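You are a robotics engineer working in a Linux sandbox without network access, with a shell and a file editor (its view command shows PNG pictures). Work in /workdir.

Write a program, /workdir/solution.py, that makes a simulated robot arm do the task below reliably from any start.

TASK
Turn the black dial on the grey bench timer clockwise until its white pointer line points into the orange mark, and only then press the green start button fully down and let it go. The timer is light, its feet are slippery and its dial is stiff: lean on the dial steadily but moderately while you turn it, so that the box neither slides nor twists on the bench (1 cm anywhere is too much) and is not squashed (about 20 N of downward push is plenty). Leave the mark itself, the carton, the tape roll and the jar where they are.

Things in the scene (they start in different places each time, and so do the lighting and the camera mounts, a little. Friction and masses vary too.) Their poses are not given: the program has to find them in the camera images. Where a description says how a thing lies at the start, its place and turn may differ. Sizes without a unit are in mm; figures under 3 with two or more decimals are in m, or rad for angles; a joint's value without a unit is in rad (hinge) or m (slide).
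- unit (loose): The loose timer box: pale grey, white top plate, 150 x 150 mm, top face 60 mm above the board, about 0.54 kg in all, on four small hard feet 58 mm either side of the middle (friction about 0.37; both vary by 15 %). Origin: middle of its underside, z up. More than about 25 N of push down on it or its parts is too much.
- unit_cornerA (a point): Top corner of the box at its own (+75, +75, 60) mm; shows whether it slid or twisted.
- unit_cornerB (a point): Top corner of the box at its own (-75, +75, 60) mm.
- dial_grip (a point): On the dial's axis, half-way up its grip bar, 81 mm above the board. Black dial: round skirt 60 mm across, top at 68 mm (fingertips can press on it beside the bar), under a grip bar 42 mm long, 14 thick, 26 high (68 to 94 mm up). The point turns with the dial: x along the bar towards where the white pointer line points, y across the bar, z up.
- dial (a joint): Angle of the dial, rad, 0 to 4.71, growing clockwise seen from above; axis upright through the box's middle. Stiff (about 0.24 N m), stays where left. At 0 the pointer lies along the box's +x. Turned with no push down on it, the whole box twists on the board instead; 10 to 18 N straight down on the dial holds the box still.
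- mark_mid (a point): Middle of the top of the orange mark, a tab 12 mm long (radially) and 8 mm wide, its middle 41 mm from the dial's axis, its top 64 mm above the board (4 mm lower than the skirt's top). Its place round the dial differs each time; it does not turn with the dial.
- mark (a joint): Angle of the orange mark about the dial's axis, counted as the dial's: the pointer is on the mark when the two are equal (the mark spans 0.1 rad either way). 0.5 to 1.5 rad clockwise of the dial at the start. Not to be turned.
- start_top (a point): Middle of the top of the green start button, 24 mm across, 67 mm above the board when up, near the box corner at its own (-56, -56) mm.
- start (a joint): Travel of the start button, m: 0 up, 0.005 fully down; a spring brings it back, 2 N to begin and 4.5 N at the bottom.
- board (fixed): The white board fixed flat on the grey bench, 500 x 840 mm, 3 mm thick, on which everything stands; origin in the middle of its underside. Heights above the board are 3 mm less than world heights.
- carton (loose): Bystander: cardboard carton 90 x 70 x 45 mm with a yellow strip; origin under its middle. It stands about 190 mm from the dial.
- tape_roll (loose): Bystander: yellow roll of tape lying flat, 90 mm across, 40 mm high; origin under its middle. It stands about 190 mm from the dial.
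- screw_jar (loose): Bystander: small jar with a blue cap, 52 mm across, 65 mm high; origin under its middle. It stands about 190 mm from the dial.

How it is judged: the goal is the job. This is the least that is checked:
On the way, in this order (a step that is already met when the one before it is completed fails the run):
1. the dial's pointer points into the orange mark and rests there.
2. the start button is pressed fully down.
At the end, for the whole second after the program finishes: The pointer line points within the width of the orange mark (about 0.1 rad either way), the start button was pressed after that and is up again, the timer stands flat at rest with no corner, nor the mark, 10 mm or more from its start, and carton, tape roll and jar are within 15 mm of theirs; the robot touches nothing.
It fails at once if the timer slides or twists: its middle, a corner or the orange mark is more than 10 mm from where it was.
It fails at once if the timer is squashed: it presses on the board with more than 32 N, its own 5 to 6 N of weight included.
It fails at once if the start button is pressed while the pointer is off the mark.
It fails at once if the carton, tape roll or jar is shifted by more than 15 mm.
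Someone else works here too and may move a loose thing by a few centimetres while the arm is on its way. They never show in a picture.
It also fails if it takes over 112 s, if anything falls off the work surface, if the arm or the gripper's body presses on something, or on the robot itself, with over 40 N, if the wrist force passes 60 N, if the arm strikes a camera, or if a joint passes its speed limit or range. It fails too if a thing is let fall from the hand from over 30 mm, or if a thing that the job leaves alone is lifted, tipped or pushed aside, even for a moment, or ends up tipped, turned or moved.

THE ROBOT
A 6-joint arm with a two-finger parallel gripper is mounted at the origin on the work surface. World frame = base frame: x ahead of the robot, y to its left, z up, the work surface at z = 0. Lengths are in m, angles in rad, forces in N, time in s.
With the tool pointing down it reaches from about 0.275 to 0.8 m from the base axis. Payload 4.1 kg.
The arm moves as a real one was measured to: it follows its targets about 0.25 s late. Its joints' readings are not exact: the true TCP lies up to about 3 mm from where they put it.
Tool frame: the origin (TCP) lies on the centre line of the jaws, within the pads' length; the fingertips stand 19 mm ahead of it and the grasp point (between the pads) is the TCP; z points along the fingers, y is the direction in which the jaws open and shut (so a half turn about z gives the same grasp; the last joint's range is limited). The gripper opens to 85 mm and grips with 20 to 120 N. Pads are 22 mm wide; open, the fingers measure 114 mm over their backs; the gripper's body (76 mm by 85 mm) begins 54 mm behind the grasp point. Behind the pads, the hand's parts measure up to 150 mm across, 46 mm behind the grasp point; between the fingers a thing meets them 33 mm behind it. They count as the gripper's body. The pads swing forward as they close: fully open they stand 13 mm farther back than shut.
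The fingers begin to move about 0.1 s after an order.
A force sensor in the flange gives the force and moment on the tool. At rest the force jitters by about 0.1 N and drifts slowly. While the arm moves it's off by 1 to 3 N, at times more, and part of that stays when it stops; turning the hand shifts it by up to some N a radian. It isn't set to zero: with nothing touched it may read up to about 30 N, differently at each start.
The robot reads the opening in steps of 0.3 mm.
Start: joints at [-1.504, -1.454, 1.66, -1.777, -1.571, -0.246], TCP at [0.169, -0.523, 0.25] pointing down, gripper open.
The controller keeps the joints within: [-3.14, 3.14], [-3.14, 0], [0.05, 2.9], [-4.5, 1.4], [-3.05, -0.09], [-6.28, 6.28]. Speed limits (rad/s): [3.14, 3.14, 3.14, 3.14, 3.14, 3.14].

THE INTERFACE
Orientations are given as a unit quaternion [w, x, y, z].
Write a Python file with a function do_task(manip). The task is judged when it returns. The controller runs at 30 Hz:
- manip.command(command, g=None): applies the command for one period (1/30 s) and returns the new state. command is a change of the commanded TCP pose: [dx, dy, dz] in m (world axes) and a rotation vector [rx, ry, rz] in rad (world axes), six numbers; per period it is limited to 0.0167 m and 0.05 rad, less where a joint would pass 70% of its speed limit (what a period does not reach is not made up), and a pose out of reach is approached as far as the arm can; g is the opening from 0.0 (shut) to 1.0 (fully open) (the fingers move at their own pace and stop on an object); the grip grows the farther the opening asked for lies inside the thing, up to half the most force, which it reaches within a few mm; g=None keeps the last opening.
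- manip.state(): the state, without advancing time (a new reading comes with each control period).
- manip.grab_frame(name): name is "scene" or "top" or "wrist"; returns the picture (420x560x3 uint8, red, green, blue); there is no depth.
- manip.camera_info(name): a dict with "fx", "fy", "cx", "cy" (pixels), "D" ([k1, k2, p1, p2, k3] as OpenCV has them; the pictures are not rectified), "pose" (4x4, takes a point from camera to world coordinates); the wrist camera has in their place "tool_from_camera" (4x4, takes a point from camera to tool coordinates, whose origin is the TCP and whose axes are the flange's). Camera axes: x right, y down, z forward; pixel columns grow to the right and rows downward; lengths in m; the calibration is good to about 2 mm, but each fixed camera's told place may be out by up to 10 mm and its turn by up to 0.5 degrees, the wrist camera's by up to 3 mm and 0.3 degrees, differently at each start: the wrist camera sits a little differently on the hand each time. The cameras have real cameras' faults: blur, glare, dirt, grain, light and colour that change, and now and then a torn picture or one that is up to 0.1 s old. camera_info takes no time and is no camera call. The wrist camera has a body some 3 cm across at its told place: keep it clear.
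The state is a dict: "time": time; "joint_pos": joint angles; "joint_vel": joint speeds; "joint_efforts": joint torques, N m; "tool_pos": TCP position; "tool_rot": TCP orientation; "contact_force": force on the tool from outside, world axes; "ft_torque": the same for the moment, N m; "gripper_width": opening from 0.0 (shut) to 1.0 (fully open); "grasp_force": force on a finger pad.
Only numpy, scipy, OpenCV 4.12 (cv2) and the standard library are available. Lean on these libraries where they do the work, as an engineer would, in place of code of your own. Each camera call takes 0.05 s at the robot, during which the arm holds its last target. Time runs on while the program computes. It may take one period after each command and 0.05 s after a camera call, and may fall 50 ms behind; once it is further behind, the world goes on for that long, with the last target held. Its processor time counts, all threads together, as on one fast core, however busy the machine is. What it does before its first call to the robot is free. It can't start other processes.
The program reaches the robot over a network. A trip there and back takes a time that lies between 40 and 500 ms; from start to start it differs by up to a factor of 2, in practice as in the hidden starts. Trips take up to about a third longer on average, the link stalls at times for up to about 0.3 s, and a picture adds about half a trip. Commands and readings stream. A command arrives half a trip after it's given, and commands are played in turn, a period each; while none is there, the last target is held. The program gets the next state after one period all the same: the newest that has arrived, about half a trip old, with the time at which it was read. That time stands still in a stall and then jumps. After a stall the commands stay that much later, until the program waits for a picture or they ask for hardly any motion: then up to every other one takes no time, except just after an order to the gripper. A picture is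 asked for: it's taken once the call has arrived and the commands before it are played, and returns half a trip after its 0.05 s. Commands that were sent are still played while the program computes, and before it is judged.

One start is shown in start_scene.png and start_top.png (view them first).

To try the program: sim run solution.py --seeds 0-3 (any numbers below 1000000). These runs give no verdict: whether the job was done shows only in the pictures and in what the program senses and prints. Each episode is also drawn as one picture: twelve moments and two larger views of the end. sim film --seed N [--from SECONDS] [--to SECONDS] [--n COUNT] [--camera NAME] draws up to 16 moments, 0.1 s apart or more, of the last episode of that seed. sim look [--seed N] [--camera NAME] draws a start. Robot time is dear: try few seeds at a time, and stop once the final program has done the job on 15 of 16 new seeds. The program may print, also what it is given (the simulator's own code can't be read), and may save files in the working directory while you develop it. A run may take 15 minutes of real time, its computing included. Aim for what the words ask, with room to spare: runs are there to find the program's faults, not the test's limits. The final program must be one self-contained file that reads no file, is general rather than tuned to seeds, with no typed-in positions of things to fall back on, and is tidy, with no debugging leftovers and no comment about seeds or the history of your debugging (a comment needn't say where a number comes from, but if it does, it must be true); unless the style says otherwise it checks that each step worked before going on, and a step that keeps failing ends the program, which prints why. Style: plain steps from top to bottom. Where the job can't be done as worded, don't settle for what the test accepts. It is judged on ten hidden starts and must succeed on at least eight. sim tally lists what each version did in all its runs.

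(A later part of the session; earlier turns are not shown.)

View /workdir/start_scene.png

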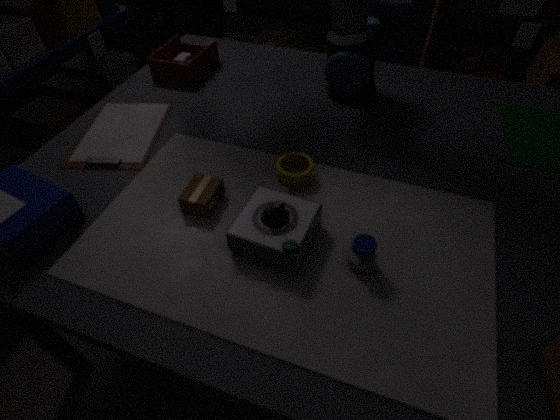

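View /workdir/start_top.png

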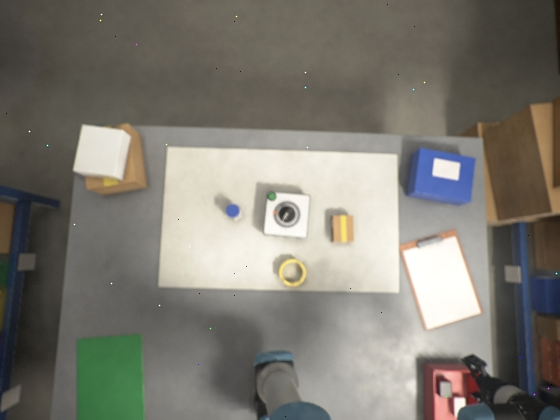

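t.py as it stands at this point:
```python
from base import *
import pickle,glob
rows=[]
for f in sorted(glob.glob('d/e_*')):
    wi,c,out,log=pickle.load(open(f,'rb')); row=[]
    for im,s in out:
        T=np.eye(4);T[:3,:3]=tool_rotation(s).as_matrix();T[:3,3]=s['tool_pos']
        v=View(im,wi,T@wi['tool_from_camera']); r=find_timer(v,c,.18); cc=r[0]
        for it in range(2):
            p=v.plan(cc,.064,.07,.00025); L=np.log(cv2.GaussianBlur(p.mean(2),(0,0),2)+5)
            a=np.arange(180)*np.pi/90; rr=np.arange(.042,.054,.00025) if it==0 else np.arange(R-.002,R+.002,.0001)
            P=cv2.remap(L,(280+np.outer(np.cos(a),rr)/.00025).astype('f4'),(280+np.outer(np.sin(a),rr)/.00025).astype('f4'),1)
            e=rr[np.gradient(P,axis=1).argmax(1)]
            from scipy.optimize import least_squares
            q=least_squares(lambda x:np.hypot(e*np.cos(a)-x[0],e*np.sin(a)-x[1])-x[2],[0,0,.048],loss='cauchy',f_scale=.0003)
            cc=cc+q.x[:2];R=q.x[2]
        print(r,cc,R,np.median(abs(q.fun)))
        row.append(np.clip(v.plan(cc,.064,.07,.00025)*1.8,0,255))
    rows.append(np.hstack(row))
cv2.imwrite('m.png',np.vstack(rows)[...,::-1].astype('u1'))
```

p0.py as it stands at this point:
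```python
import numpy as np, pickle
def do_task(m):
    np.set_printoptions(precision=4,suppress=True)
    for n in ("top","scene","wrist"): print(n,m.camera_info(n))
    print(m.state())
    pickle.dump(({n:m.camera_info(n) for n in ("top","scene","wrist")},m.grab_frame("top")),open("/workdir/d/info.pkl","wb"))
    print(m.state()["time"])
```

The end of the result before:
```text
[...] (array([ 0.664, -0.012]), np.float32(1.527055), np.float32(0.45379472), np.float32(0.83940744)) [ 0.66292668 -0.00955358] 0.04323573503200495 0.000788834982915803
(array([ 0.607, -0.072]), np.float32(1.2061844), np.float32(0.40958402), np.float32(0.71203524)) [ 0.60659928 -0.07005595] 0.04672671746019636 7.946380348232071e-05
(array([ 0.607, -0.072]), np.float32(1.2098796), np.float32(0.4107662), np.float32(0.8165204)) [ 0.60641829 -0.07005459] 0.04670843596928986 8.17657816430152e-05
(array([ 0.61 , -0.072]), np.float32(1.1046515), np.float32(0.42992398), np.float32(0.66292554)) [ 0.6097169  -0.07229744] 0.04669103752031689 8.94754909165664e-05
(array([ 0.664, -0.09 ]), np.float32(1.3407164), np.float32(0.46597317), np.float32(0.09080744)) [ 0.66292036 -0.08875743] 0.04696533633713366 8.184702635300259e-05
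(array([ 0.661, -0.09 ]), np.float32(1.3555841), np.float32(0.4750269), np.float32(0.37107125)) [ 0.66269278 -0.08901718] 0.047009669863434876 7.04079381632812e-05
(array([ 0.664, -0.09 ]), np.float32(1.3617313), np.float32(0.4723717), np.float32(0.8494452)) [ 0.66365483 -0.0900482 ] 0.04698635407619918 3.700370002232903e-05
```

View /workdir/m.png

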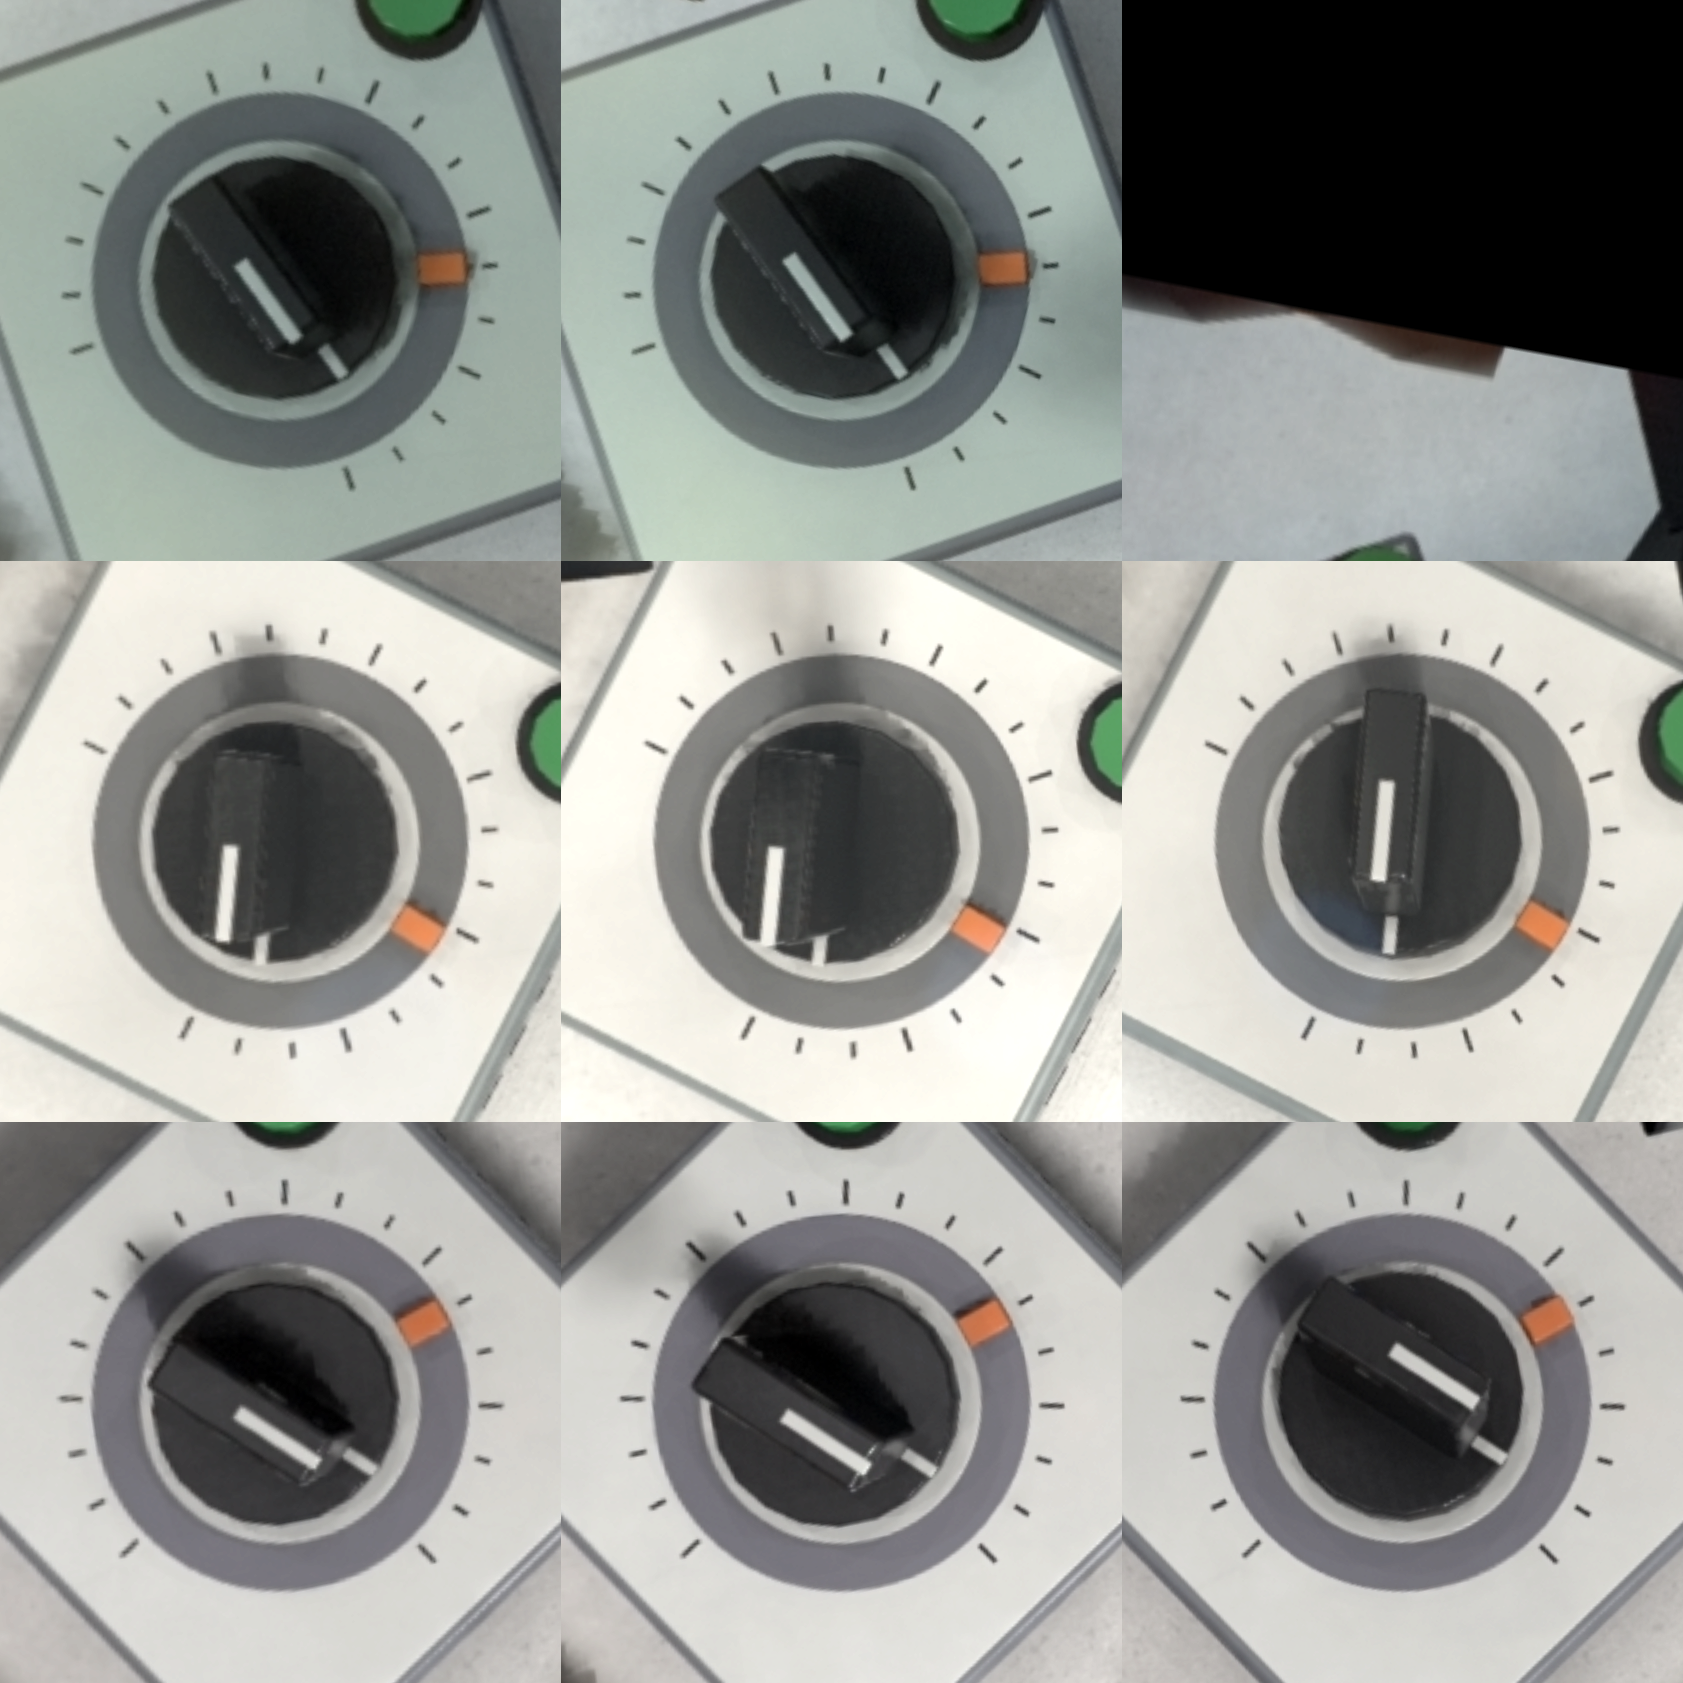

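```bash
cd /workdir; cat > solution.py <<'E'
"""Turn the bench timer's dial onto the orange mark, then press its start button.

Lengths are in m, forces in N and angles in rad. Heights are world heights. Headings and
yaws grow anticlockwise seen from above, so a clockwise turn lowers them.
"""
from collections import namedtuple

import cv2
import numpy as np
from scipy.optimize import least_squares
from scipy.spatial.transform import Rotation

cv2.setNumThreads(1)

# The timer.
RING_Z, RING_RADIUS = 0.064, 0.047      # outer edge of the grey ring round the dial
MARK_Z, MARK_RADIUS = 0.067, 0.041
BUTTON_Z, BUTTON_RADIUS = 0.070, 0.0792  # the radii are distances from the dial's axis
BUTTON_TRAVEL = 0.005
SKIRT_Z = 0.071
BAR_Z, BAR_THICKNESS = 0.097, 0.014

# The robot.
PERIOD = 1 / 30
TIP_LENGTH = 0.019
FULL_OPENING = 0.085
WORK_AREA_MIDDLE, WORK_AREA_HALF = (0.5, 0.0), 0.45

# Heights of the TCP.
SURVEY_Z = 0.22
HOVER_Z = 0.13
GRIP_Z = SKIRT_Z + TIP_LENGTH + 0.005

LEAN_FORCE = 14.0
PRESS_FORCE = 9.0
FORCE_LIMIT = 22.0
POINTER_TOLERANCE = 0.04
TRIES = 4

Dial = namedtuple("Dial", "centre pointer mark")


class StepFailed(Exception):
    """A step did not work; the message says why."""


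def require(condition, reason):
    if not condition:
        raise StepFailed(reason)


def wrap(angle, period=2 * np.pi):
    return (angle + period / 2) % period - period / 2


def heading(vector):
    return np.arctan2(vector[1], vector[0])


def direction(angle):
    return np.array([np.cos(angle), np.sin(angle)])


def pointing_down(yaw):
    return Rotation.from_euler("xz", [np.pi, yaw])


def tool_rotation(state):
    return Rotation.from_quat(np.roll(state["tool_rot"], -1))


# ------------------------------------------------------------------------------ pictures

class View:
    """A picture together with the lens and the pose of the camera that took it."""

    def __init__(self, image, info, pose):
        self.image, self.pose = image, pose
        self.matrix = np.array([[info["fx"], 0, info["cx"]], [0, info["fy"], info["cy"]], [0, 0, 1]])
        self.distortion = np.asarray(info["D"], float)

    def plan(self, centre, z, half, step):
        """Resample a square of the level plane at height z: columns along x, rows along y.

        Returns the plan and each of its pixels' (x, y) offset from the centre. The colours are
        lifted a little, which keeps their ratios steady in the dark.
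        """
        n = round(half / step)
        to_world = np.array([[step, 0, centre[0] - n * step],
                             [0, step, centre[1] - n * step], [0, 0, z], [0, 0, 1]])
        to_camera = (np.linalg.inv(self.pose) @ to_world)[:3]
        maps = cv2.initUndistortRectifyMap(self.matrix, self.distortion, np.linalg.inv(to_camera),
                                           np.eye(3), (2 * n + 1, 2 * n + 1), cv2.CV_32FC1)
        plan = cv2.remap(self.image, *maps, cv2.INTER_LINEAR, borderMode=cv2.BORDER_REPLICATE)
        ticks = np.arange(-n, n + 1) * step
        return plan.astype(np.float32) + 8, np.dstack(np.meshgrid(ticks, ticks))


def annulus(inner, outer, step, towards=0.0, spread=np.pi):
    """An averaging kernel shaped as an annulus, or as a sector of one."""
    n = int(np.ceil(outer / step))
    y, x = np.mgrid[-n:n + 1, -n:n + 1] * step
    radius = np.hypot(x, y)
    inside = (radius >= inner) & (radius <= outer) & (abs(wrap(np.arctan2(y, x) - towards)) <= spread)
    return (inside / inside.sum()).astype(np.float32)


def greenness(plan):
    return np.log(plan[..., 1] / np.maximum(plan[..., 0], plan[..., 2]))


def dial_likeness(plan, step):
    """How much darker a dial-sized disc is than the plate on every side of it."""
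    light = np.log(plan.max(axis=2))
    plate = [cv2.filter2D(light, -1, annulus(0.050, 0.064, step, towards, np.pi / 6))
             for towards in np.arange(6) * np.pi / 3]
    return np.maximum(np.min(plate, axis=0) - cv2.filter2D(light, -1, annulus(0, 0.028, step)), 0)


def find_timer(view):
    """The dial's rough place in the work area: a dark disc with a green spot beside it."""
    step = 0.003
    plan, offsets = view.plan(WORK_AREA_MIDDLE, SKIRT_Z, WORK_AREA_HALF, step)
    green = greenness(plan)
    spot = (cv2.filter2D(green, -1, annulus(0, 0.010, step))
            - cv2.filter2D(green, -1, annulus(0.018, 0.026, step)))
    orbit = annulus(BUTTON_RADIUS - 0.006, BUTTON_RADIUS + 0.006, step) > 0
    score = dial_likeness(plan, step) * cv2.dilate(spot, orbit.astype(np.uint8))
    require(score.max() > 0.04, "the timer is not to be seen from above")
    return WORK_AREA_MIDDLE + offsets.reshape(-1, 2)[score.argmax()]


def find_axis(view, near):
    """The dial's axis, as the middle of the grey ring."""
    # Roughly: a dark disc, round which the picture brightens outwards at the ring's radius.
    step = 0.0015
    plan, offsets = view.plan(near, RING_Z, 0.15, step)
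    light = cv2.GaussianBlur(np.log(plan.mean(axis=2)), (0, 0), 0.8)
    gy, gx = np.gradient(light)
    strength = np.hypot(gx, gy) + 0.02
    rim = annulus(RING_RADIUS - step, RING_RADIUS + step, step)
    outwards = np.arctan2(*(np.indices(rim.shape) - len(rim) // 2))
    votes = (cv2.filter2D(gx / strength, -1, rim * np.cos(outwards))
             + cv2.filter2D(gy / strength, -1, rim * np.sin(outwards)))
    darkness = cv2.filter2D(light, -1, rim) - cv2.filter2D(light, -1, annulus(0, 0.028, step))
    rough = near + offsets.reshape(-1, 2)[(votes * np.clip(darkness, 0, 0.4)).argmax()]

    # Finely: a circle through the edge points found along rays.
    step = 0.0005
    plan, _ = view.plan(rough, RING_Z, 0.055, step)
    light = cv2.GaussianBlur(np.log(plan.mean(axis=2)), (0, 0), 1.0)
    rays = direction(np.linspace(0, 2 * np.pi, 120, endpoint=False))
    radii = RING_RADIUS + np.linspace(-0.003, 0.003, 31)
    samples = (len(plan) // 2 + rays[..., None] * radii / step).astype(np.float32)
    profiles = cv2.remap(light, *samples, cv2.INTER_LINEAR)
    edge = (rays * radii[np.gradient(profiles, axis=1).argmax(axis=1)]).T
    fit = least_squares(lambda c: np.linalg.norm(edge - c[:2], axis=1) - c[2],
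                        [0, 0, RING_RADIUS], loss="cauchy", f_scale=0.0003)
    require(np.mean(abs(fit.fun) < 0.0005) > 0.6 and abs(fit.x[2] - RING_RADIUS) < 0.002,
            "the ring round the dial is not to be seen")
    return rough + fit.x[:2]


def strongest_blob(score, region, offsets):
    """Offsets of the largest patch in the region that scores nearer to the peak than to the median."""
    score = cv2.GaussianBlur(score, (0, 0), 1.0)
    level = np.percentile(score[region], [50, 99.5]).mean()
    count, labels, stats, _ = cv2.connectedComponentsWithStats(((score > level) & region).astype(np.uint8))
    require(count > 1, "the picture is blank")
    return offsets[labels == 1 + stats[1:, cv2.CC_STAT_AREA].argmax()]


def find_pointer(view, centre):
    """Heading of the white line on top of the grip bar."""
    step = 0.0004
    plan, offsets = view.plan(centre, BAR_Z, 0.03, step)
    disc = cv2.getStructuringElement(cv2.MORPH_ELLIPSE, (17, 17))
    thin_and_bright = cv2.morphologyEx(plan.min(axis=2), cv2.MORPH_TOPHAT, disc)
    line = strongest_blob(thin_and_bright, np.linalg.norm(offsets, axis=2) < 0.018, offsets)
    middle = line.mean(axis=0)
    require(40e-6 < len(line) * step ** 2 < 120e-6, "the pointer line is not to be seen")
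    along = np.linalg.eigh(np.cov(line.T))[1][:, 1]
    angle = heading(along * np.sign(along @ middle))
    require(np.linalg.norm(middle) > 0.004 and abs(wrap(angle - heading(middle))) < 0.25,
            "the pointer line is not clear")
    return angle


def find_mark(view, centre):
    """Heading of the orange mark from the dial's axis."""
    step = 0.0005
    plan, offsets = view.plan(centre, MARK_Z, 0.052, step)
    orange = np.log(plan[..., 0] / plan[..., 1:].mean(axis=2))
    tab = strongest_blob(orange, abs(np.linalg.norm(offsets, axis=2) - MARK_RADIUS) < 0.005, offsets)
    require(50e-6 < len(tab) * step ** 2 < 130e-6, "the orange mark is not to be seen")
    return heading(tab.mean(axis=0))


def find_dial(view, near):
    centre = find_axis(view, near)
    return Dial(centre, find_pointer(view, centre), find_mark(view, centre))


def find_button(view, near):
    """Place of the green button."""
    step = 0.001
    centre = find_axis(view, near)
    plan, offsets = view.plan(centre, BUTTON_Z, 0.1, step)
    orbit = abs(np.linalg.norm(offsets, axis=2) - BUTTON_RADIUS) < 0.017
    cap = strongest_blob(greenness(plan), orbit, offsets)
    middle = cap.mean(axis=0)
    require(330e-6 < len(cap) * step ** 2 < 650e-6 and abs(np.linalg.norm(middle) - BUTTON_RADIUS) < 0.004,
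            "the green button is not to be seen")
    return centre + BUTTON_RADIUS * direction(heading(middle))


# --------------------------------------------------------------------------------- robot

class Robot:
    """The arm with its tool pointing down. pos and yaw are the commanded pose."""

    def __init__(self, manip):
        self.manip = manip
        self.state = manip.state()
        self.pos = np.array(self.state["tool_pos"], float)
        self.rotation = tool_rotation(self.state)
        self.yaw = heading(self.rotation.apply([1, 0, 0]))
        self.camera_mount = np.array(manip.camera_info("wrist")["tool_from_camera"], float)
        self.force_zero = self.state["contact_force"][2]

    @property
    def push(self):
        """How hard the tool pushes down."""
        return self.state["contact_force"][2] - self.force_zero

    def step(self, shift=(0, 0, 0), turn=0.0, opening=None):
        rotation = pointing_down(self.yaw + turn)
        self.state = self.manip.command(np.r_[shift, (rotation * self.rotation.inv()).as_rotvec()], opening)
        self.pos, self.yaw, self.rotation = self.pos + shift, self.yaw + turn, rotation

    def hold(self, seconds):
        """Keep still, and return the mean push meanwhile."""
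        pushes = []
        for _ in range(round(seconds / PERIOD)):
            self.step()
            pushes.append(self.push)
        return np.mean(pushes)

    def zero_force(self):
        self.force_zero += self.hold(0.3)

    def settle(self):
        """Wait until the readings show the arm at the commanded pose."""
        for _ in range(round(4 / PERIOD)):
            self.step()
            if (np.linalg.norm(self.state["tool_pos"] - self.pos) < 0.0003
                    and (tool_rotation(self.state) * self.rotation.inv()).magnitude() < 0.002):
                return
        raise StepFailed("the arm does not reach its target")

    def move(self, xy, z, yaw=None, speed=0.22):
        """Move smoothly along a straight line, at the given mean speed or slower."""
        shift = np.r_[xy, z] - self.pos
        turn = 0.0 if yaw is None else yaw - self.yaw
        for share in smooth_shares(max(np.linalg.norm(shift) / speed, abs(turn) / 0.85, 0.4)):
            self.step(shift * share, turn * share)
        self.settle()

    def set_jaws(self, opening, expected_width):
        """Order an opening and wait until the jaws stand at the expected width."""
        self.step(opening=opening)
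        steady = 0
        for _ in range(round(4 / PERIOD)):
            self.step()
            width = self.state["gripper_width"] * FULL_OPENING
            steady = steady + 1 if abs(width - expected_width) < 0.003 else 0
            if steady * PERIOD > 0.4:
                return
        raise StepFailed(f"the jaws stand at {width * 1000:.0f} mm, not at {expected_width * 1000:.0f} mm")

    def view(self, camera):
        image = self.manip.grab_frame(camera)
        info = self.manip.camera_info(camera)
        if camera != "wrist":
            return View(cv2.medianBlur(image, 3), info, info["pose"])
        tool = np.eye(4)
        tool[:3, :3], tool[:3, 3] = self.rotation.as_matrix(), self.pos
        return View(image, info, tool @ self.camera_mount)

    def look(self, camera, finder, *args):
        """Run a finder on a new picture, and on further ones if it fails."""
        for _ in range(TRIES - 1):
            try:
                return finder(self.view(camera), *args)
            except StepFailed:
                self.hold(0.2)
        return finder(self.view(camera), *args)


def smooth_shares(seconds):
    """Each period's share of a motion that starts and stops gently."""
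    return np.diff(-np.cos(np.linspace(0, np.pi, int(np.ceil(seconds / PERIOD)) + 1))) / 2


# --------------------------------------------------------------------------------- steps
E
cat > t.py <<'E'
from solution import *
import pickle,glob,time
info,im=pickle.load(open('d/info.pkl','rb'))
for f in ['start_top.png']+[f'pics/look_{i}.png' for i in range(1,7)]:
    print(find_timer(View(cv2.medianBlur(cv2.imread(f)[...,::-1].copy(),3),info['top'],info['top']['pose'])))
for f in sorted(glob.glob('d/e_*')):
    wi,c,out,log=pickle.load(open(f,'rb'))
    for im,s in out:
        T=np.eye(4);T[:3,:3]=tool_rotation(s).as_matrix();T[:3,3]=s['tool_pos']
        v=View(im,wi,T@wi['tool_from_camera']);t=time.time()
        try: print(find_dial(v,c),find_button(v,c),time.time()-t)
        except StepFailed as e: print(e)
E
python3 t.py
```

```text
[0.632 0.006]
[0.614 0.159]
[ 0.602 -0.051]
[ 0.668 -0.102]
[0.518 0.009]
[0.62 0.09]
[0.569 0.018]
Dial(centre=array([0.61976449, 0.14859875]), pointer=np.float64(0.9471271391685169), mark=np.float64(-0.060106812585817425)) [0.655083  0.0777098] 0.05168795585632324
Dial(centre=array([0.61966884, 0.14832147]), pointer=np.float64(0.9489938769397208), mark=np.float64(-0.05974990403719002)) [0.65524657 0.07756226] 0.03904271125793457
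Dial(centre=array([0.62078034, 0.14462627]), pointer=np.float64(0.9469063287750006), mark=np.float64(-0.046474938283790436)) [0.65585677 0.07361723] 0.03830242156982422
Dial(centre=array([ 0.60659264, -0.070046  ]), pointer=np.float64(1.6552017831260653), mark=np.float64(0.5432912086249994)) [ 0.68185347 -0.09471275] 0.03929638862609863
Dial(centre=array([ 0.60644279, -0.07005307]), pointer=np.float64(1.6624848915696064), mark=np.float64(0.5411691207490056)) [ 0.68173271 -0.09463088] 0.036780357360839844
Dial(centre=array([ 0.60970452, -0.0723118 ]), pointer=np.float64(1.6616839066723041), mark=np.float64(0.5626940739667182)) [ 0.68520795 -0.09622562] 0.03555631637573242
Dial(centre=array([ 0.66288856, -0.08871926]), pointer=np.float64(0.5748948026298772), mark=np.float64(-0.5100037007241439)) [ 0.66485561 -0.16789483] 0.034848928451538086
Dial(centre=array([ 0.66270554, -0.08898835]), pointer=np.float64(0.5801254105126827), mark=np.float64(-0.5104061887743045)) [ 0.66506803 -0.16815311] 0.03594017028808594
Dial(centre=array([ 0.6636557 , -0.09006088]), pointer=np.float64(0.5751806429202287), mark=np.float64(-0.49370672500173485)) [ 0.66502362 -0.16924906] 0.0352635383605957
```

```bash
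cd /workdir; sed -i 's/^MARK_Z, MARK_RADIUS = .*/MARK_Z, MARK_RADIUS = 0.0655, 0.041     # half-way up the tab, whose sides show too/' solution.py
cat >> solution.py <<'E'

def grip_yaw(dial):
    """The yaw that lays the jaws along the bar and keeps the camera on the hand's outer side."""
    outwards = heading(dial.centre)
    half_turn = wrap(dial.mark - dial.pointer) / 2
    return outwards + wrap(dial.pointer + half_turn - outwards, np.pi) - half_turn


def calibrate_camera(robot, dial):
    """Correct the wrist camera's place on the hand, so that the hand can turn on the dial's axis.

    An error in that place makes the dial seem to go round in a small circle as the hand turns.
    """
    for _ in range(TRIES):
        last = grip_yaw(dial)
        side = 1 if last < heading(dial.centre) else -1
        above, equations, seen = dial.centre, [], []
        for yaw in last + side * np.array([1.8, 0.9, 0.0]):
            robot.move(above, HOVER_Z, yaw)
            dial = robot.look("wrist", find_dial, dial.centre)
            equations.append(np.c_[np.eye(2), robot.rotation.as_matrix()[:2, :2]])
            seen.append(dial.centre)
        solution, misfit = np.linalg.lstsq(np.vstack(equations), np.hstack(seen), rcond=None)[:2]
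        if np.sqrt(misfit[0]) < 0.001 and np.linalg.norm(solution[2:]) < 0.008:
            robot.camera_mount[:2, 3] -= solution[2:]
            return dial._replace(centre=solution[:2])
    raise StepFailed("the views of the dial do not agree on its place")


def straddle_bar(robot, dial):
    """Bring the open jaws either side of the bar, and see that it is still there."""
    for _ in range(TRIES):
        yaw = robot.yaw + wrap(dial.pointer - robot.yaw, np.pi)
        if np.linalg.norm(dial.centre - robot.pos[:2]) > 0.008:
            robot.move(robot.pos[:2], HOVER_Z)
            robot.move(dial.centre, HOVER_Z, yaw)
        robot.move(dial.centre, GRIP_Z, yaw, speed=0.05)
        dial = robot.look("wrist", find_dial, dial.centre)
        if np.linalg.norm(dial.centre - robot.pos[:2]) < 0.0006 and abs(wrap(dial.pointer - yaw, np.pi)) < 0.02:
            return dial
    raise StepFailed("the jaws cannot be lined up with the bar")


def do_task(manip):
    robot = Robot(manip)
    place = robot.look("top", find_timer)
    robot.move(place, SURVEY_Z, heading(place))
    dial = robot.look("wrist", find_dial, place); print(dial)
    b0=robot.look("wrist", find_button, place)
    dial = calibrate_camera(robot, dial); print(dial,robot.camera_mount[:3,3])
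    dial = straddle_bar(robot, dial); print(dial)
    robot.zero_force()
    robot.set_jaws(0.0,BAR_THICKNESS)
    print(robot.state['time'],robot.push,robot.state['gripper_width'],robot.state['grasp_force'])
    while robot.push<11 and robot.pos[2]>GRIP_Z-.009: robot.step((0,0,-.0003*PERIOD))
    print(robot.state['time'],robot.hold(3))
    turn=wrap(dial.mark-dial.pointer)
    for s in smooth_shares(abs(turn)/.25):
        robot.step((0,0,(robot.push-14)*2e-5*PERIOD),turn*s)
        if robot.push>24: break
    robot.hold(1)
    robot.set_jaws(1,FULL_OPENING)
    dial = robot.look("wrist", find_dial, place); print(dial)
    robot.move(dial.centre,SURVEY_Z); robot.move(dial.centre,SURVEY_Z,heading(place))
    b=robot.look("wrist", find_button, place);print(b0,b)
    robot.set_jaws(0,0)
    robot.move(b,HOVER_Z);robot.move(b,BUTTON_Z+TIP_LENGTH+.005);robot.zero_force()
    while robot.push<6.5 and robot.pos[2]>.079: robot.step((0,0,-(.0015 if robot.push<3.3 else .0005)*PERIOD))
    robot.hold(1.5)
    robot.move(b,HOVER_Z,speed=.04)
E
cat > wrap.txt <<'E'


import pickle as _pk
_task = do_task
class _P:
    def __init__(s,m): s.m=m; s.log=[]; s.pics=[]; s.p=np.array(m.state()["tool_pos"]); s.y=0
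    def state(s): return s.m.state()
    def camera_info(s,n): return s.m.camera_info(n)
    def grab_frame(s,n): return s.m.grab_frame(n)
    def command(s,c,g=None):
        st=s.m.command(c,g); s.p=s.p+c[:3]; s.y+=c[5]; s.log.append((s.p,s.y,st)); return st
def _spy(f,P):
    def w(v,*a):
        P.pics.append((f.__name__,v.image,v.pose,a))
        try: r=f(v,*a)
        except StepFailed as e: print("  miss",len(P.pics)-1,f.__name__,e); raise
        if _V: print("  %.1f"%P.state()["time"],f.__name__,np.round(np.hstack(r),4))
        return r
    return w
def do_task(m):
    P=_P(m)
    for n in ("find_timer","find_dial","find_button"): globals()[n]=_spy(globals()[n],P)
    try: _task(P)
    finally:
        k="%05d"%(abs(m.camera_info("top")["pose"][0,3])*1e8%1e5); print("log",k)
        _pk.dump((P.log,P.pics,m.camera_info("wrist"),m.camera_info("top")),open(f"/workdir/d/r_{k}.pkl","wb"))
E
cat > plot.py <<'E'
import sys,pickle,numpy as np,cv2
from scipy.spatial.transform import Rotation
def panel(t,Y,name,lo=None,hi=None,W=1500,H=190):
    im=np.full((H,W,3),255,'u1');Y=np.array(Y)
    lo=Y.min() if lo is None else lo; hi=Y.max() if hi is None else hi
    X=lambda x:(50+(x-t[0])/(t[-1]-t[0])*(W-60)); F=lambda y:H-15-(np.clip(y,lo,hi)-lo)/(hi-lo+1e-9)*(H-25)
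    for y in np.linspace(lo,hi,6): cv2.line(im,(50,int(F(y))),(W,int(F(y))),(220,)*3);cv2.putText(im,'%.3g'%y,(0,int(F(y))+4),0,.4,0)
    for x in range(int(t[0])+1,int(t[-1])+1,2): cv2.line(im,(int(X(x)),0),(int(X(x)),H),(220,)*3);cv2.putText(im,str(x),(int(X(x)),H-2),0,.4,0)
    for y,c in zip(Y,[(0,0,220),(0,160,0),(220,0,0)]): cv2.polylines(im,[np.c_[X(t),F(y)].astype('i4')],False,c)
    cv2.putText(im,name,(60,20),0,.5,0);return im
out=[]
for k in sys.argv[1:]:
    log=pickle.load(open(f'd/r_{k}.pkl','rb'))[0]
    i0=next(i for i,l in enumerate(log) if l[2]['tool_pos'][2]<.0975)+20; log=log[i0:]
    g=lambda n:np.array([l[2][n] for l in log]); t=g('time');F=g('contact_force');M=g('ft_torque')
    R=Rotation.from_quat(np.roll(g('tool_rot'),-1,1)); Ft=R.inv().apply(F);Ft-=Ft[0];Ft[:,2]*=-1
    out+=[panel(t,Ft.T,k+' F',-5,20)]
    if len(sys.argv)<6: out+=[panel(t,[[l[0][2]*1e3 for l in log],g('tool_pos')[:,2]*1e3],'z',80,100)]
    if len(sys.argv)<3: out+=[panel(t,[(M-M[0])[:,2]],'Mz'),panel(t,[g('gripper_width')*85,g('grasp_force')],'grip'),panel(t,[[l[1] for l in log]],'yaw')]
cv2.imwrite('m.png',np.vstack(out))
E
(cat solution.py wrap.txt; echo "_V=1") > dev.py; sim run dev.py --seeds 1 | tee o.txt; python3 plot.py $(awk '$1=="log"{print $2}' o.txt)
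```

View /workdir/m.png

```text
seed 1: ran (50.82 s, 0.05 s of it while the program computed)
  peaks (forces smoothed over 0.04 s; joint_speed as a share of its limit): {'wrist_N': 13.86, 'joint_speed': 0.38}
  printed:
      0.3 find_timer [0.614 0.159]
      5.1 find_dial [ 0.6198  0.1486  0.9459 -0.0659]
    Dial(centre=array([0.61980633, 0.14860638]), pointer=np.float64(0.9458539768887425), mark=np.float64(-0.06593778796343441))
      5.4 find_button [0.6551 0.0777]
      7.8 find_dial [ 0.6221  0.1496  0.9493 -0.068 ]
      10.1 find_dial [ 0.62    0.1486  0.9515 -0.0677]
      12.4 find_dial [ 0.6196  0.1463  0.9478 -0.0653]
    Dial(centre=array([0.62213157, 0.14694371]), pointer=np.float64(0.9478498119057934), mark=np.float64(-0.06531906898257658)) [ 0.08500634  0.00149459 -0.12419019]
      14.1 find_dial [ 0.6221  0.1469  0.949  -0.065 ]
    Dial(centre=array([0.62212269, 0.14689908]), pointer=np.float64(0.9490100910342212), mark=np.float64(-0.06498777353786014))
    15.6083 1.6156294874329622 0.14613583138173303 59.79799032211304
    18.5833 12.29395481300579
      28.2 find_dial [ 0.6223  0.1469 -0.0633 -0.0708]
    Dial(centre=array([0.6223475, 0.146908 ]), pointer=np.float64(-0.0632930374642719), mark=np.float64(-0.07075410983750996))
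      31.4 find_button [0.6581 0.0766]
    [0.65510507 0.07767674] [0.65810033 0.07656484]
    log 04741
seed 1 drawn, picture: /workdir/pics/film_5_1.png
1 run
```

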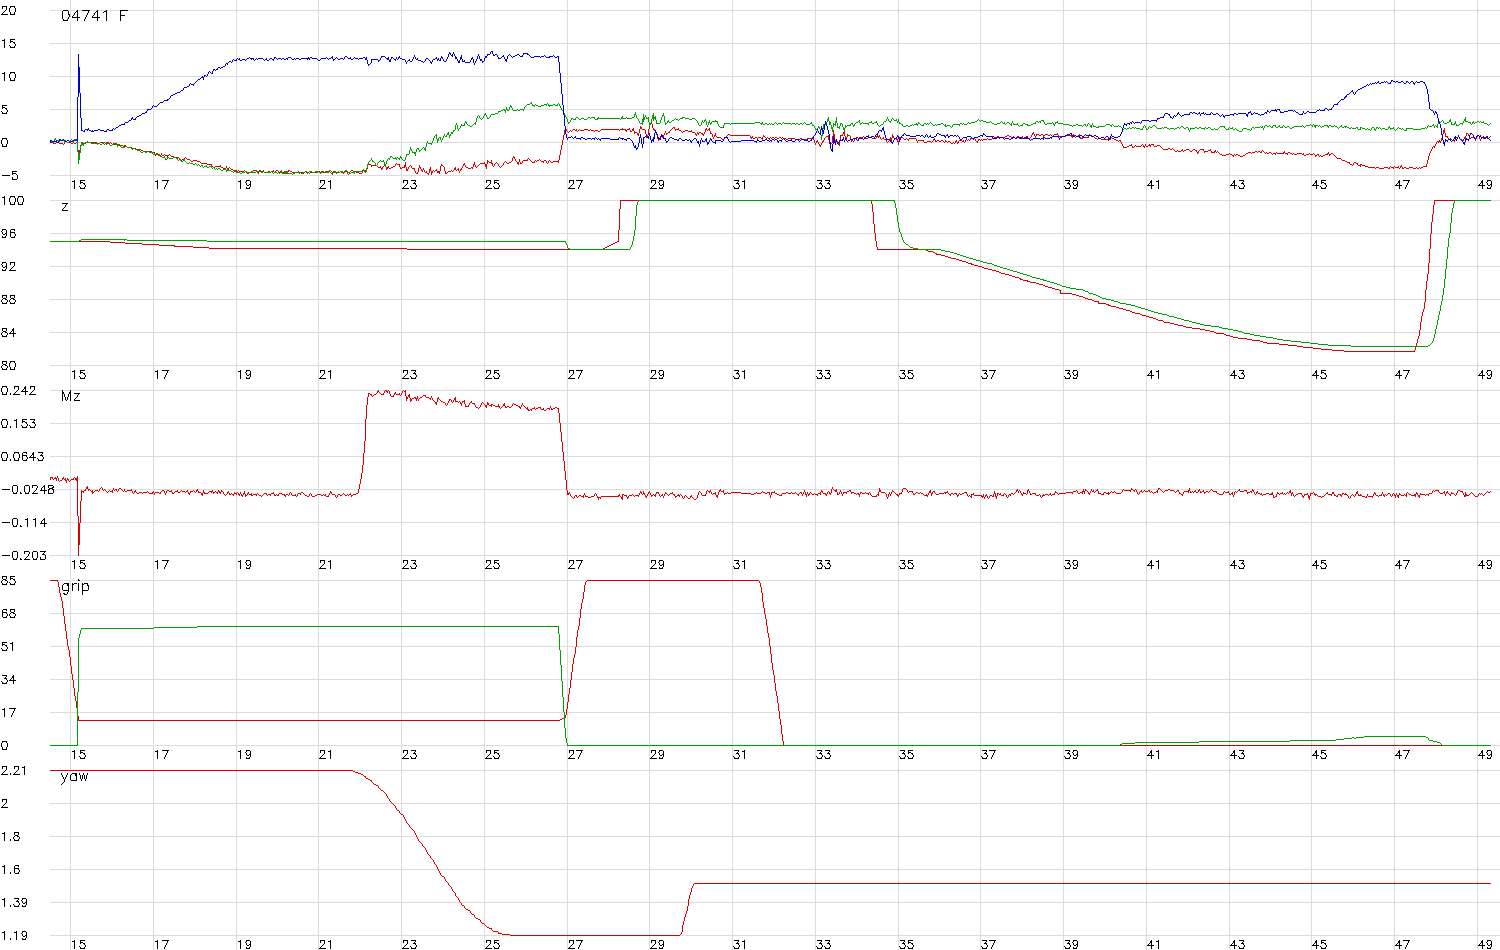

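```bash
cd /workdir; python3 - <<'E'
s=open('solution.py').read()
s=s[:s.index("def do_task")]
a=s.index("def find_button");b=s.index("# ------",a)
s=s[:a]+'''def find_button(view, near):
    """Place of the green button."""
    step = 0.001
    plan, offsets = view.plan(near, BUTTON_Z, 0.11, step)
    cap = strongest_blob(greenness(plan), np.linalg.norm(offsets, axis=2) < 0.11, offsets)
    require(300e-6 < len(cap) * step ** 2 < 650e-6, "the green button is not to be seen")
    return near + cap.mean(axis=0)


'''+s[b:]
s=s.replace('''LEAN_FORCE = 14.0
PRESS_FORCE = 9.0
FORCE_LIMIT = 22.0
POINTER_TOLERANCE = 0.04
''','''BUTTON_TOUCH_Z = BUTTON_Z + TIP_LENGTH

LEAN_FORCE, LEAN_LEAST, LEAN_MOST = 14.0, 8.0, 20.0
LEAN_GAIN = 3.5e-5                      # m/s for each N of error; low, as the readings come late
TURN_SPEED = 0.25
PRESS_FORCE = 7.5                       # well over the button's spring, 4.5 N at the bottom
POINTER_TOLERANCE = 0.04
SHIFT_LIMIT = 0.010
''').replace("TIP_LENGTH + 0.005\n\nBUTTON","TIP_LENGTH + 0.005\nBUTTON")
s+='''def grip_bar(robot):
    """Close the jaws, the last part slowly so that they do not knock the timer."""
    loose, tight = BAR_THICKNESS + 0.008, BAR_THICKNESS - 0.008
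    robot.set_jaws(loose)
    for width in np.linspace(loose, tight, round(1.2 / PERIOD)):
        robot.step(width=width)
    robot.set_jaws(tight, expected=BAR_THICKNESS)
    require(robot.state["grasp_force"] > 15, "the jaws have no grip on the bar")


def lean_step(robot, turn=0.0):
    robot.step((0, 0, LEAN_GAIN * (robot.push - LEAN_FORCE) * PERIOD), turn)


def lean_on_dial(robot):
    for _ in range(round(20 / PERIOD)):
        lean_step(robot)
        if abs(robot.push - LEAN_FORCE) < 1.5:
            return
    raise StepFailed("the push on the dial does not build up")


def turn_dial(robot, angle):
    """Turn while leaning. Stops short if the push leaves its safe band."""
    push = robot.push
    for share in smooth_shares(max(abs(angle) / TURN_SPEED, 1.0)):
        lean_step(robot, angle * share)
        push += 0.25 * (robot.push - push)
        if not LEAN_LEAST < push < LEAN_MOST:
            print(f"Turn broken off: the push was {push:.0f} N.")
            break
    robot.hold(0.7)


def timer_shift(before, after):
    """The most that a corner of the timer can have moved between two sightings."""
    corner_radius = 0.106
    return np.linalg.norm(after.centre - before.centre) + corner_radius * abs(wrap(after.mark - before.mark))


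def pointer_error(dial):
    return wrap(dial.mark - dial.pointer)


def set_dial(robot, dial):
    """Grip, lean, turn, let go and look, until the pointer is on the mark."""
    for _ in range(TRIES):
        before = straddle_bar(robot, dial)
        robot.zero_force()
        grip_bar(robot)
        lean_on_dial(robot)
        turn_dial(robot, pointer_error(before))
        robot.set_jaws(FULL_OPENING)
        robot.move(robot.pos[:2], HOVER_Z, speed=0.05)
        dial = robot.look("wrist", find_dial, before.centre)
        shift = timer_shift(before, dial)
        print(f"Dial turned: pointer {pointer_error(dial):+.3f} rad from the mark's middle, "
              f"timer moved {shift * 1000:.1f} mm.")
        require(shift < SHIFT_LIMIT, "the timer slid while the dial was turned")
        if abs(pointer_error(dial)) < POINTER_TOLERANCE:
            return dial
    raise StepFailed("the pointer does not come onto the mark")


def hover_over_button(robot, dial):
    """Find the button from above the dial, then stand over it and see that it is still there."""
    robot.move(dial.centre, SURVEY_Z)
    button = robot.look("wrist", find_button, dial.centre)
    for _ in range(TRIES):
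        robot.move(button, HOVER_Z, speed=0.15)
        button = robot.look("wrist", find_button, button)
        if np.linalg.norm(button - robot.pos[:2]) < 0.005:
            return button
    raise StepFailed("the hand cannot be lined up with the button")


def lower_until(robot, force, speed):
    """Go straight down until the push has passed the given force for three periods running."""
    periods = 0
    while periods < 3:
        require(robot.pos[2] > BUTTON_TOUCH_Z - BUTTON_TRAVEL - 0.007, "the fingertips meet nothing firm")
        robot.step((0, 0, -speed * PERIOD))
        periods = periods + 1 if robot.push > force else 0


def press_button(robot, dial):
    """Press the button to its stop with the shut fingertips, and feel it spring back."""
    for _ in range(TRIES):
        button = hover_over_button(robot, dial)
        robot.set_jaws(0.0)
        robot.move(button, BUTTON_TOUCH_Z + 0.005, speed=0.04)
        robot.zero_force()
        lower_until(robot, 1.5, speed=0.0018)
        lower_until(robot, PRESS_FORCE, speed=0.0005)
        robot.hold(0.5)
        at_bottom = robot.hold(0.3)

        robot.move(button, robot.state["tool_pos"][2] + BUTTON_TRAVEL / 2, speed=0.005, tolerance=0.001)
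        half_way = robot.hold(0.3)
        robot.move(button, BUTTON_TOUCH_Z + 0.005, speed=0.01)
        free = robot.hold(0.3)
        robot.move(button, HOVER_Z, speed=0.08)
        robot.set_jaws(FULL_OPENING)
        print(f"Button pressed with {at_bottom - free:.1f} N; "
              f"half-way up it pushed back with {half_way - free:.1f} N.")
        if at_bottom - free > 6.0 and half_way - free > 1.0:
            return
    raise StepFailed("the button was not felt to go down and spring back")


def do_task(manip):
    robot = Robot(manip)
    try:
        # 1. Find the timer from above, then look at its dial from close by.
        place = robot.look("top", find_timer)
        robot.move(place, SURVEY_Z, heading(place))
        dial = robot.look("wrist", find_dial, place)

        # 2. Find the dial's axis exactly, relative to the hand's own.
        dial = calibrate_camera(robot, dial)

        # 3. Turn the pointer onto the mark.
        dial = set_dial(robot, dial)

        # 4. Press the start button and let it go.
        press_button(robot, dial)

        # 5. Stand clear and check the result.
        robot.move(dial.centre, SURVEY_Z)
        error = pointer_error(robot.look("wrist", find_dial, dial.centre))
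        require(abs(error) < 2 * POINTER_TOLERANCE, "the pointer is no longer on the mark")
        print(f"Done: the pointer is {error:+.3f} rad from the mark's middle.")
    except StepFailed as reason:
        print(f"Stopped: {reason}.")
        robot.back_off()
'''
s=s.replace("half_turn = wrap(dial.mark - dial.pointer) / 2","half_turn = pointer_error(dial) / 2")
s=s.replace('''turn=0.0, opening=None):
''','''turn=0.0, width=None):
        opening = None if width is None else width / FULL_OPENING
''')
s=s.replace("def settle(self):","def settle(self, tolerance):").replace("self.pos) < 0.0003","self.pos) < tolerance")
s=s.replace("speed=0.22):","speed=0.22, tolerance=0.0003):").replace("self.settle()","self.settle(tolerance)")
s=s.replace("magnitude() < 0.002","magnitude() < 0.003")
a=s.index("    def set_jaws");b=s.index("    def view")
s=s[:a]+'''    def set_jaws(self, width, expected=None):
        """Order a width and wait until the jaws stand there, or where a thing is expected to stop them."""
        expected = width if expected is None else expected
        self.step(width=width)
        steady = 0
        for _ in range(round(4 / PERIOD)):
            self.step()
            actual = self.state["gripper_width"] * FULL_OPENING
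            steady = steady + 1 if abs(actual - expected) < 0.004 else 0
            if steady * PERIOD > 0.3:
                return
        raise StepFailed(f"the jaws stand at {actual * 1000:.0f} mm, not at {expected * 1000:.0f} mm")

    def back_off(self):
        """Let go and rise clear of everything."""
        self.step(width=FULL_OPENING)
        self.hold(1.0)
        rise = SURVEY_Z - self.pos[2]
        for share in smooth_shares(1.5):
            self.step((0, 0, rise * share))
        self.hold(0.5)

'''+s[b:]
s=s.replace('''    robot.set_jaws(tight, expected=BAR_THICKNESS)
''','''    robot.hold(0.6)
    robot.set_jaws(tight, expected=BAR_THICKNESS)
''')
open('solution.py','w').write(s)
E
(cat solution.py wrap.txt; echo "_V=1") > dev.py; sim run dev.py --seeds 2-5 | tee o.txt; python3 plot.py $(awk '$1=="log"{print $2}' o.txt)
```

View /workdir/m.png

```text
seed 2: ran (61.22 s, 0.12 s of it while the program computed)
  peaks (forces smoothed over 0.04 s; joint_speed as a share of its limit): {'wrist_N': 15.58, 'joint_speed': 0.38}
  printed:
      0.4 find_timer [ 0.617 -0.069]
      4.6 find_dial [ 0.6066 -0.07    1.6602  0.5518]
      6.6 find_dial [ 0.6063 -0.0701  1.6649  0.5558]
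      9.0 find_dial [ 0.6077 -0.0722  1.6624  0.5524]
      11.4 find_dial [ 0.6102 -0.0722  1.6582  0.5539]
      13.5 find_dial [ 0.6089 -0.0694  1.6611  0.5548]
      29.9 find_dial [ 0.6098 -0.0697  0.5572  0.5481]
    Dial turned: pointer -0.009 rad from the mark's middle, timer moved 1.6 mm.
      31.8 find_button [ 0.685  -0.0943]
      34.0 find_button [ 0.686  -0.0932]
    Button pressed with 11.1 N; half-way up it pushed back with 3.5 N.
      59.7 find_dial [ 0.61   -0.0699  0.5535  0.5481]
    Done: the pointer is -0.005 rad from the mark's middle.
    log 98338
seed 3: ran (60.19 s, 0.12 s of it while the program computed)
  peaks (forces smoothed over 0.04 s; joint_speed as a share of its limit): {'wrist_N': 14.36, 'joint_speed': 0.38}
  printed:
      0.3 find_timer [ 0.662 -0.096]
      4.4 find_dial [ 0.663  -0.0887  0.5719 -0.5134]
      6.8 find_dial [ 0.663  -0.0882  0.5775 -0.5153]
      9.0 find_dial [ 0.6625 -0.0889  0.5786 -0.5126]
      11.2 find_dial [ 0.6628 -0.0897  0.576  -0.5056]
      13.0 find_dial [ 0.6634 -0.0893  0.5724 -0.5038]
      29.8 find_dial [ 0.6637 -0.0891 -0.4918 -0.5168]
    Dial turned: pointer -0.025 rad from the mark's middle, timer moved 1.7 mm.
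      31.5 find_button [ 0.666  -0.1679]
      33.5 find_button [ 0.6664 -0.1691]
    Button pressed with 8.8 N; half-way up it pushed back with 3.0 N.
      58.7 find_dial [ 0.6643 -0.0886 -0.4983 -0.5131]
    Done: the pointer is -0.015 rad from the mark's middle.
    log 54766
seed 4: ran (55.52 s, 0.12 s of it while the program computed)
  peaks (forces smoothed over 0.04 s; joint_speed as a share of its limit): {'wrist_N': 16.3, 'joint_speed': 0.38}
  printed:
      0.3 find_timer [0.521 0.009]
      4.5 find_dial [ 0.5286  0.0048 -0.8487 -1.7398]
      6.7 find_dial [ 0.5288  0.005  -0.8537 -1.7418]
      8.8 find_dial [ 0.5287  0.0044 -0.8441 -1.7351]
      10.9 find_dial [ 0.5284  0.004  -0.8473 -1.7421]
      12.7 find_dial [ 0.5282  0.0042 -0.8478 -1.74  ]
      26.2 find_dial [ 0.5286  0.0048 -1.7333 -1.7479]
    Dial turned: pointer -0.015 rad from the mark's middle, timer moved 1.5 mm.
      27.8 find_button [ 0.4557 -0.0193]
      29.8 find_button [ 0.4533 -0.0212]
    Button pressed with 11.5 N; half-way up it pushed back with 3.1 N.
      54.0 find_dial [ 0.5295  0.0055 -1.7365 -1.7476]
    Done: the pointer is -0.011 rad from the mark's middle.
    log 92377
seed 5: ran (60.57 s, 0.11 s of it while the program computed)
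  peaks (forces smoothed over 0.04 s; joint_speed as a share of its limit): {'wrist_N': 15.16, 'joint_speed': 0.38}
  printed:
      0.5 find_timer [0.614 0.075]
      5.2 find_dial [0.6194 0.0744 1.9821 0.9114]
      6.9 find_dial [0.6195 0.0743 1.982  0.9114]
      9.2 find_dial [0.6191 0.0762 1.9764 0.912 ]
      11.5 find_dial [0.6174 0.0772 1.9806 0.9173]
      13.4 find_dial [0.617  0.0752 1.9761 0.9167]
      29.3 find_dial [0.6179 0.075  0.9249 0.9077]
    Dial turned: pointer -0.017 rad from the mark's middle, timer moved 1.9 mm.
      31.1 find_button [0.6954 0.0626]
      33.2 find_button [0.697  0.0636]
    Button pressed with 9.2 N; half-way up it pushed back with 2.5 N.
      59.1 find_dial [0.6181 0.0749 0.9244 0.9108]
    Done: the pointer is -0.014 rad from the mark's middle.
    log 07764
seed 2 drawn, picture: /workdir/pics/film_9_2.png
seed 3 drawn, picture: /workdir/pics/film_9_3.png
seed 4 drawn, picture: /workdir/pics/film_9_4.png
seed 5 drawn, picture: /workdir/pics/film_9_5.png
4 run
```

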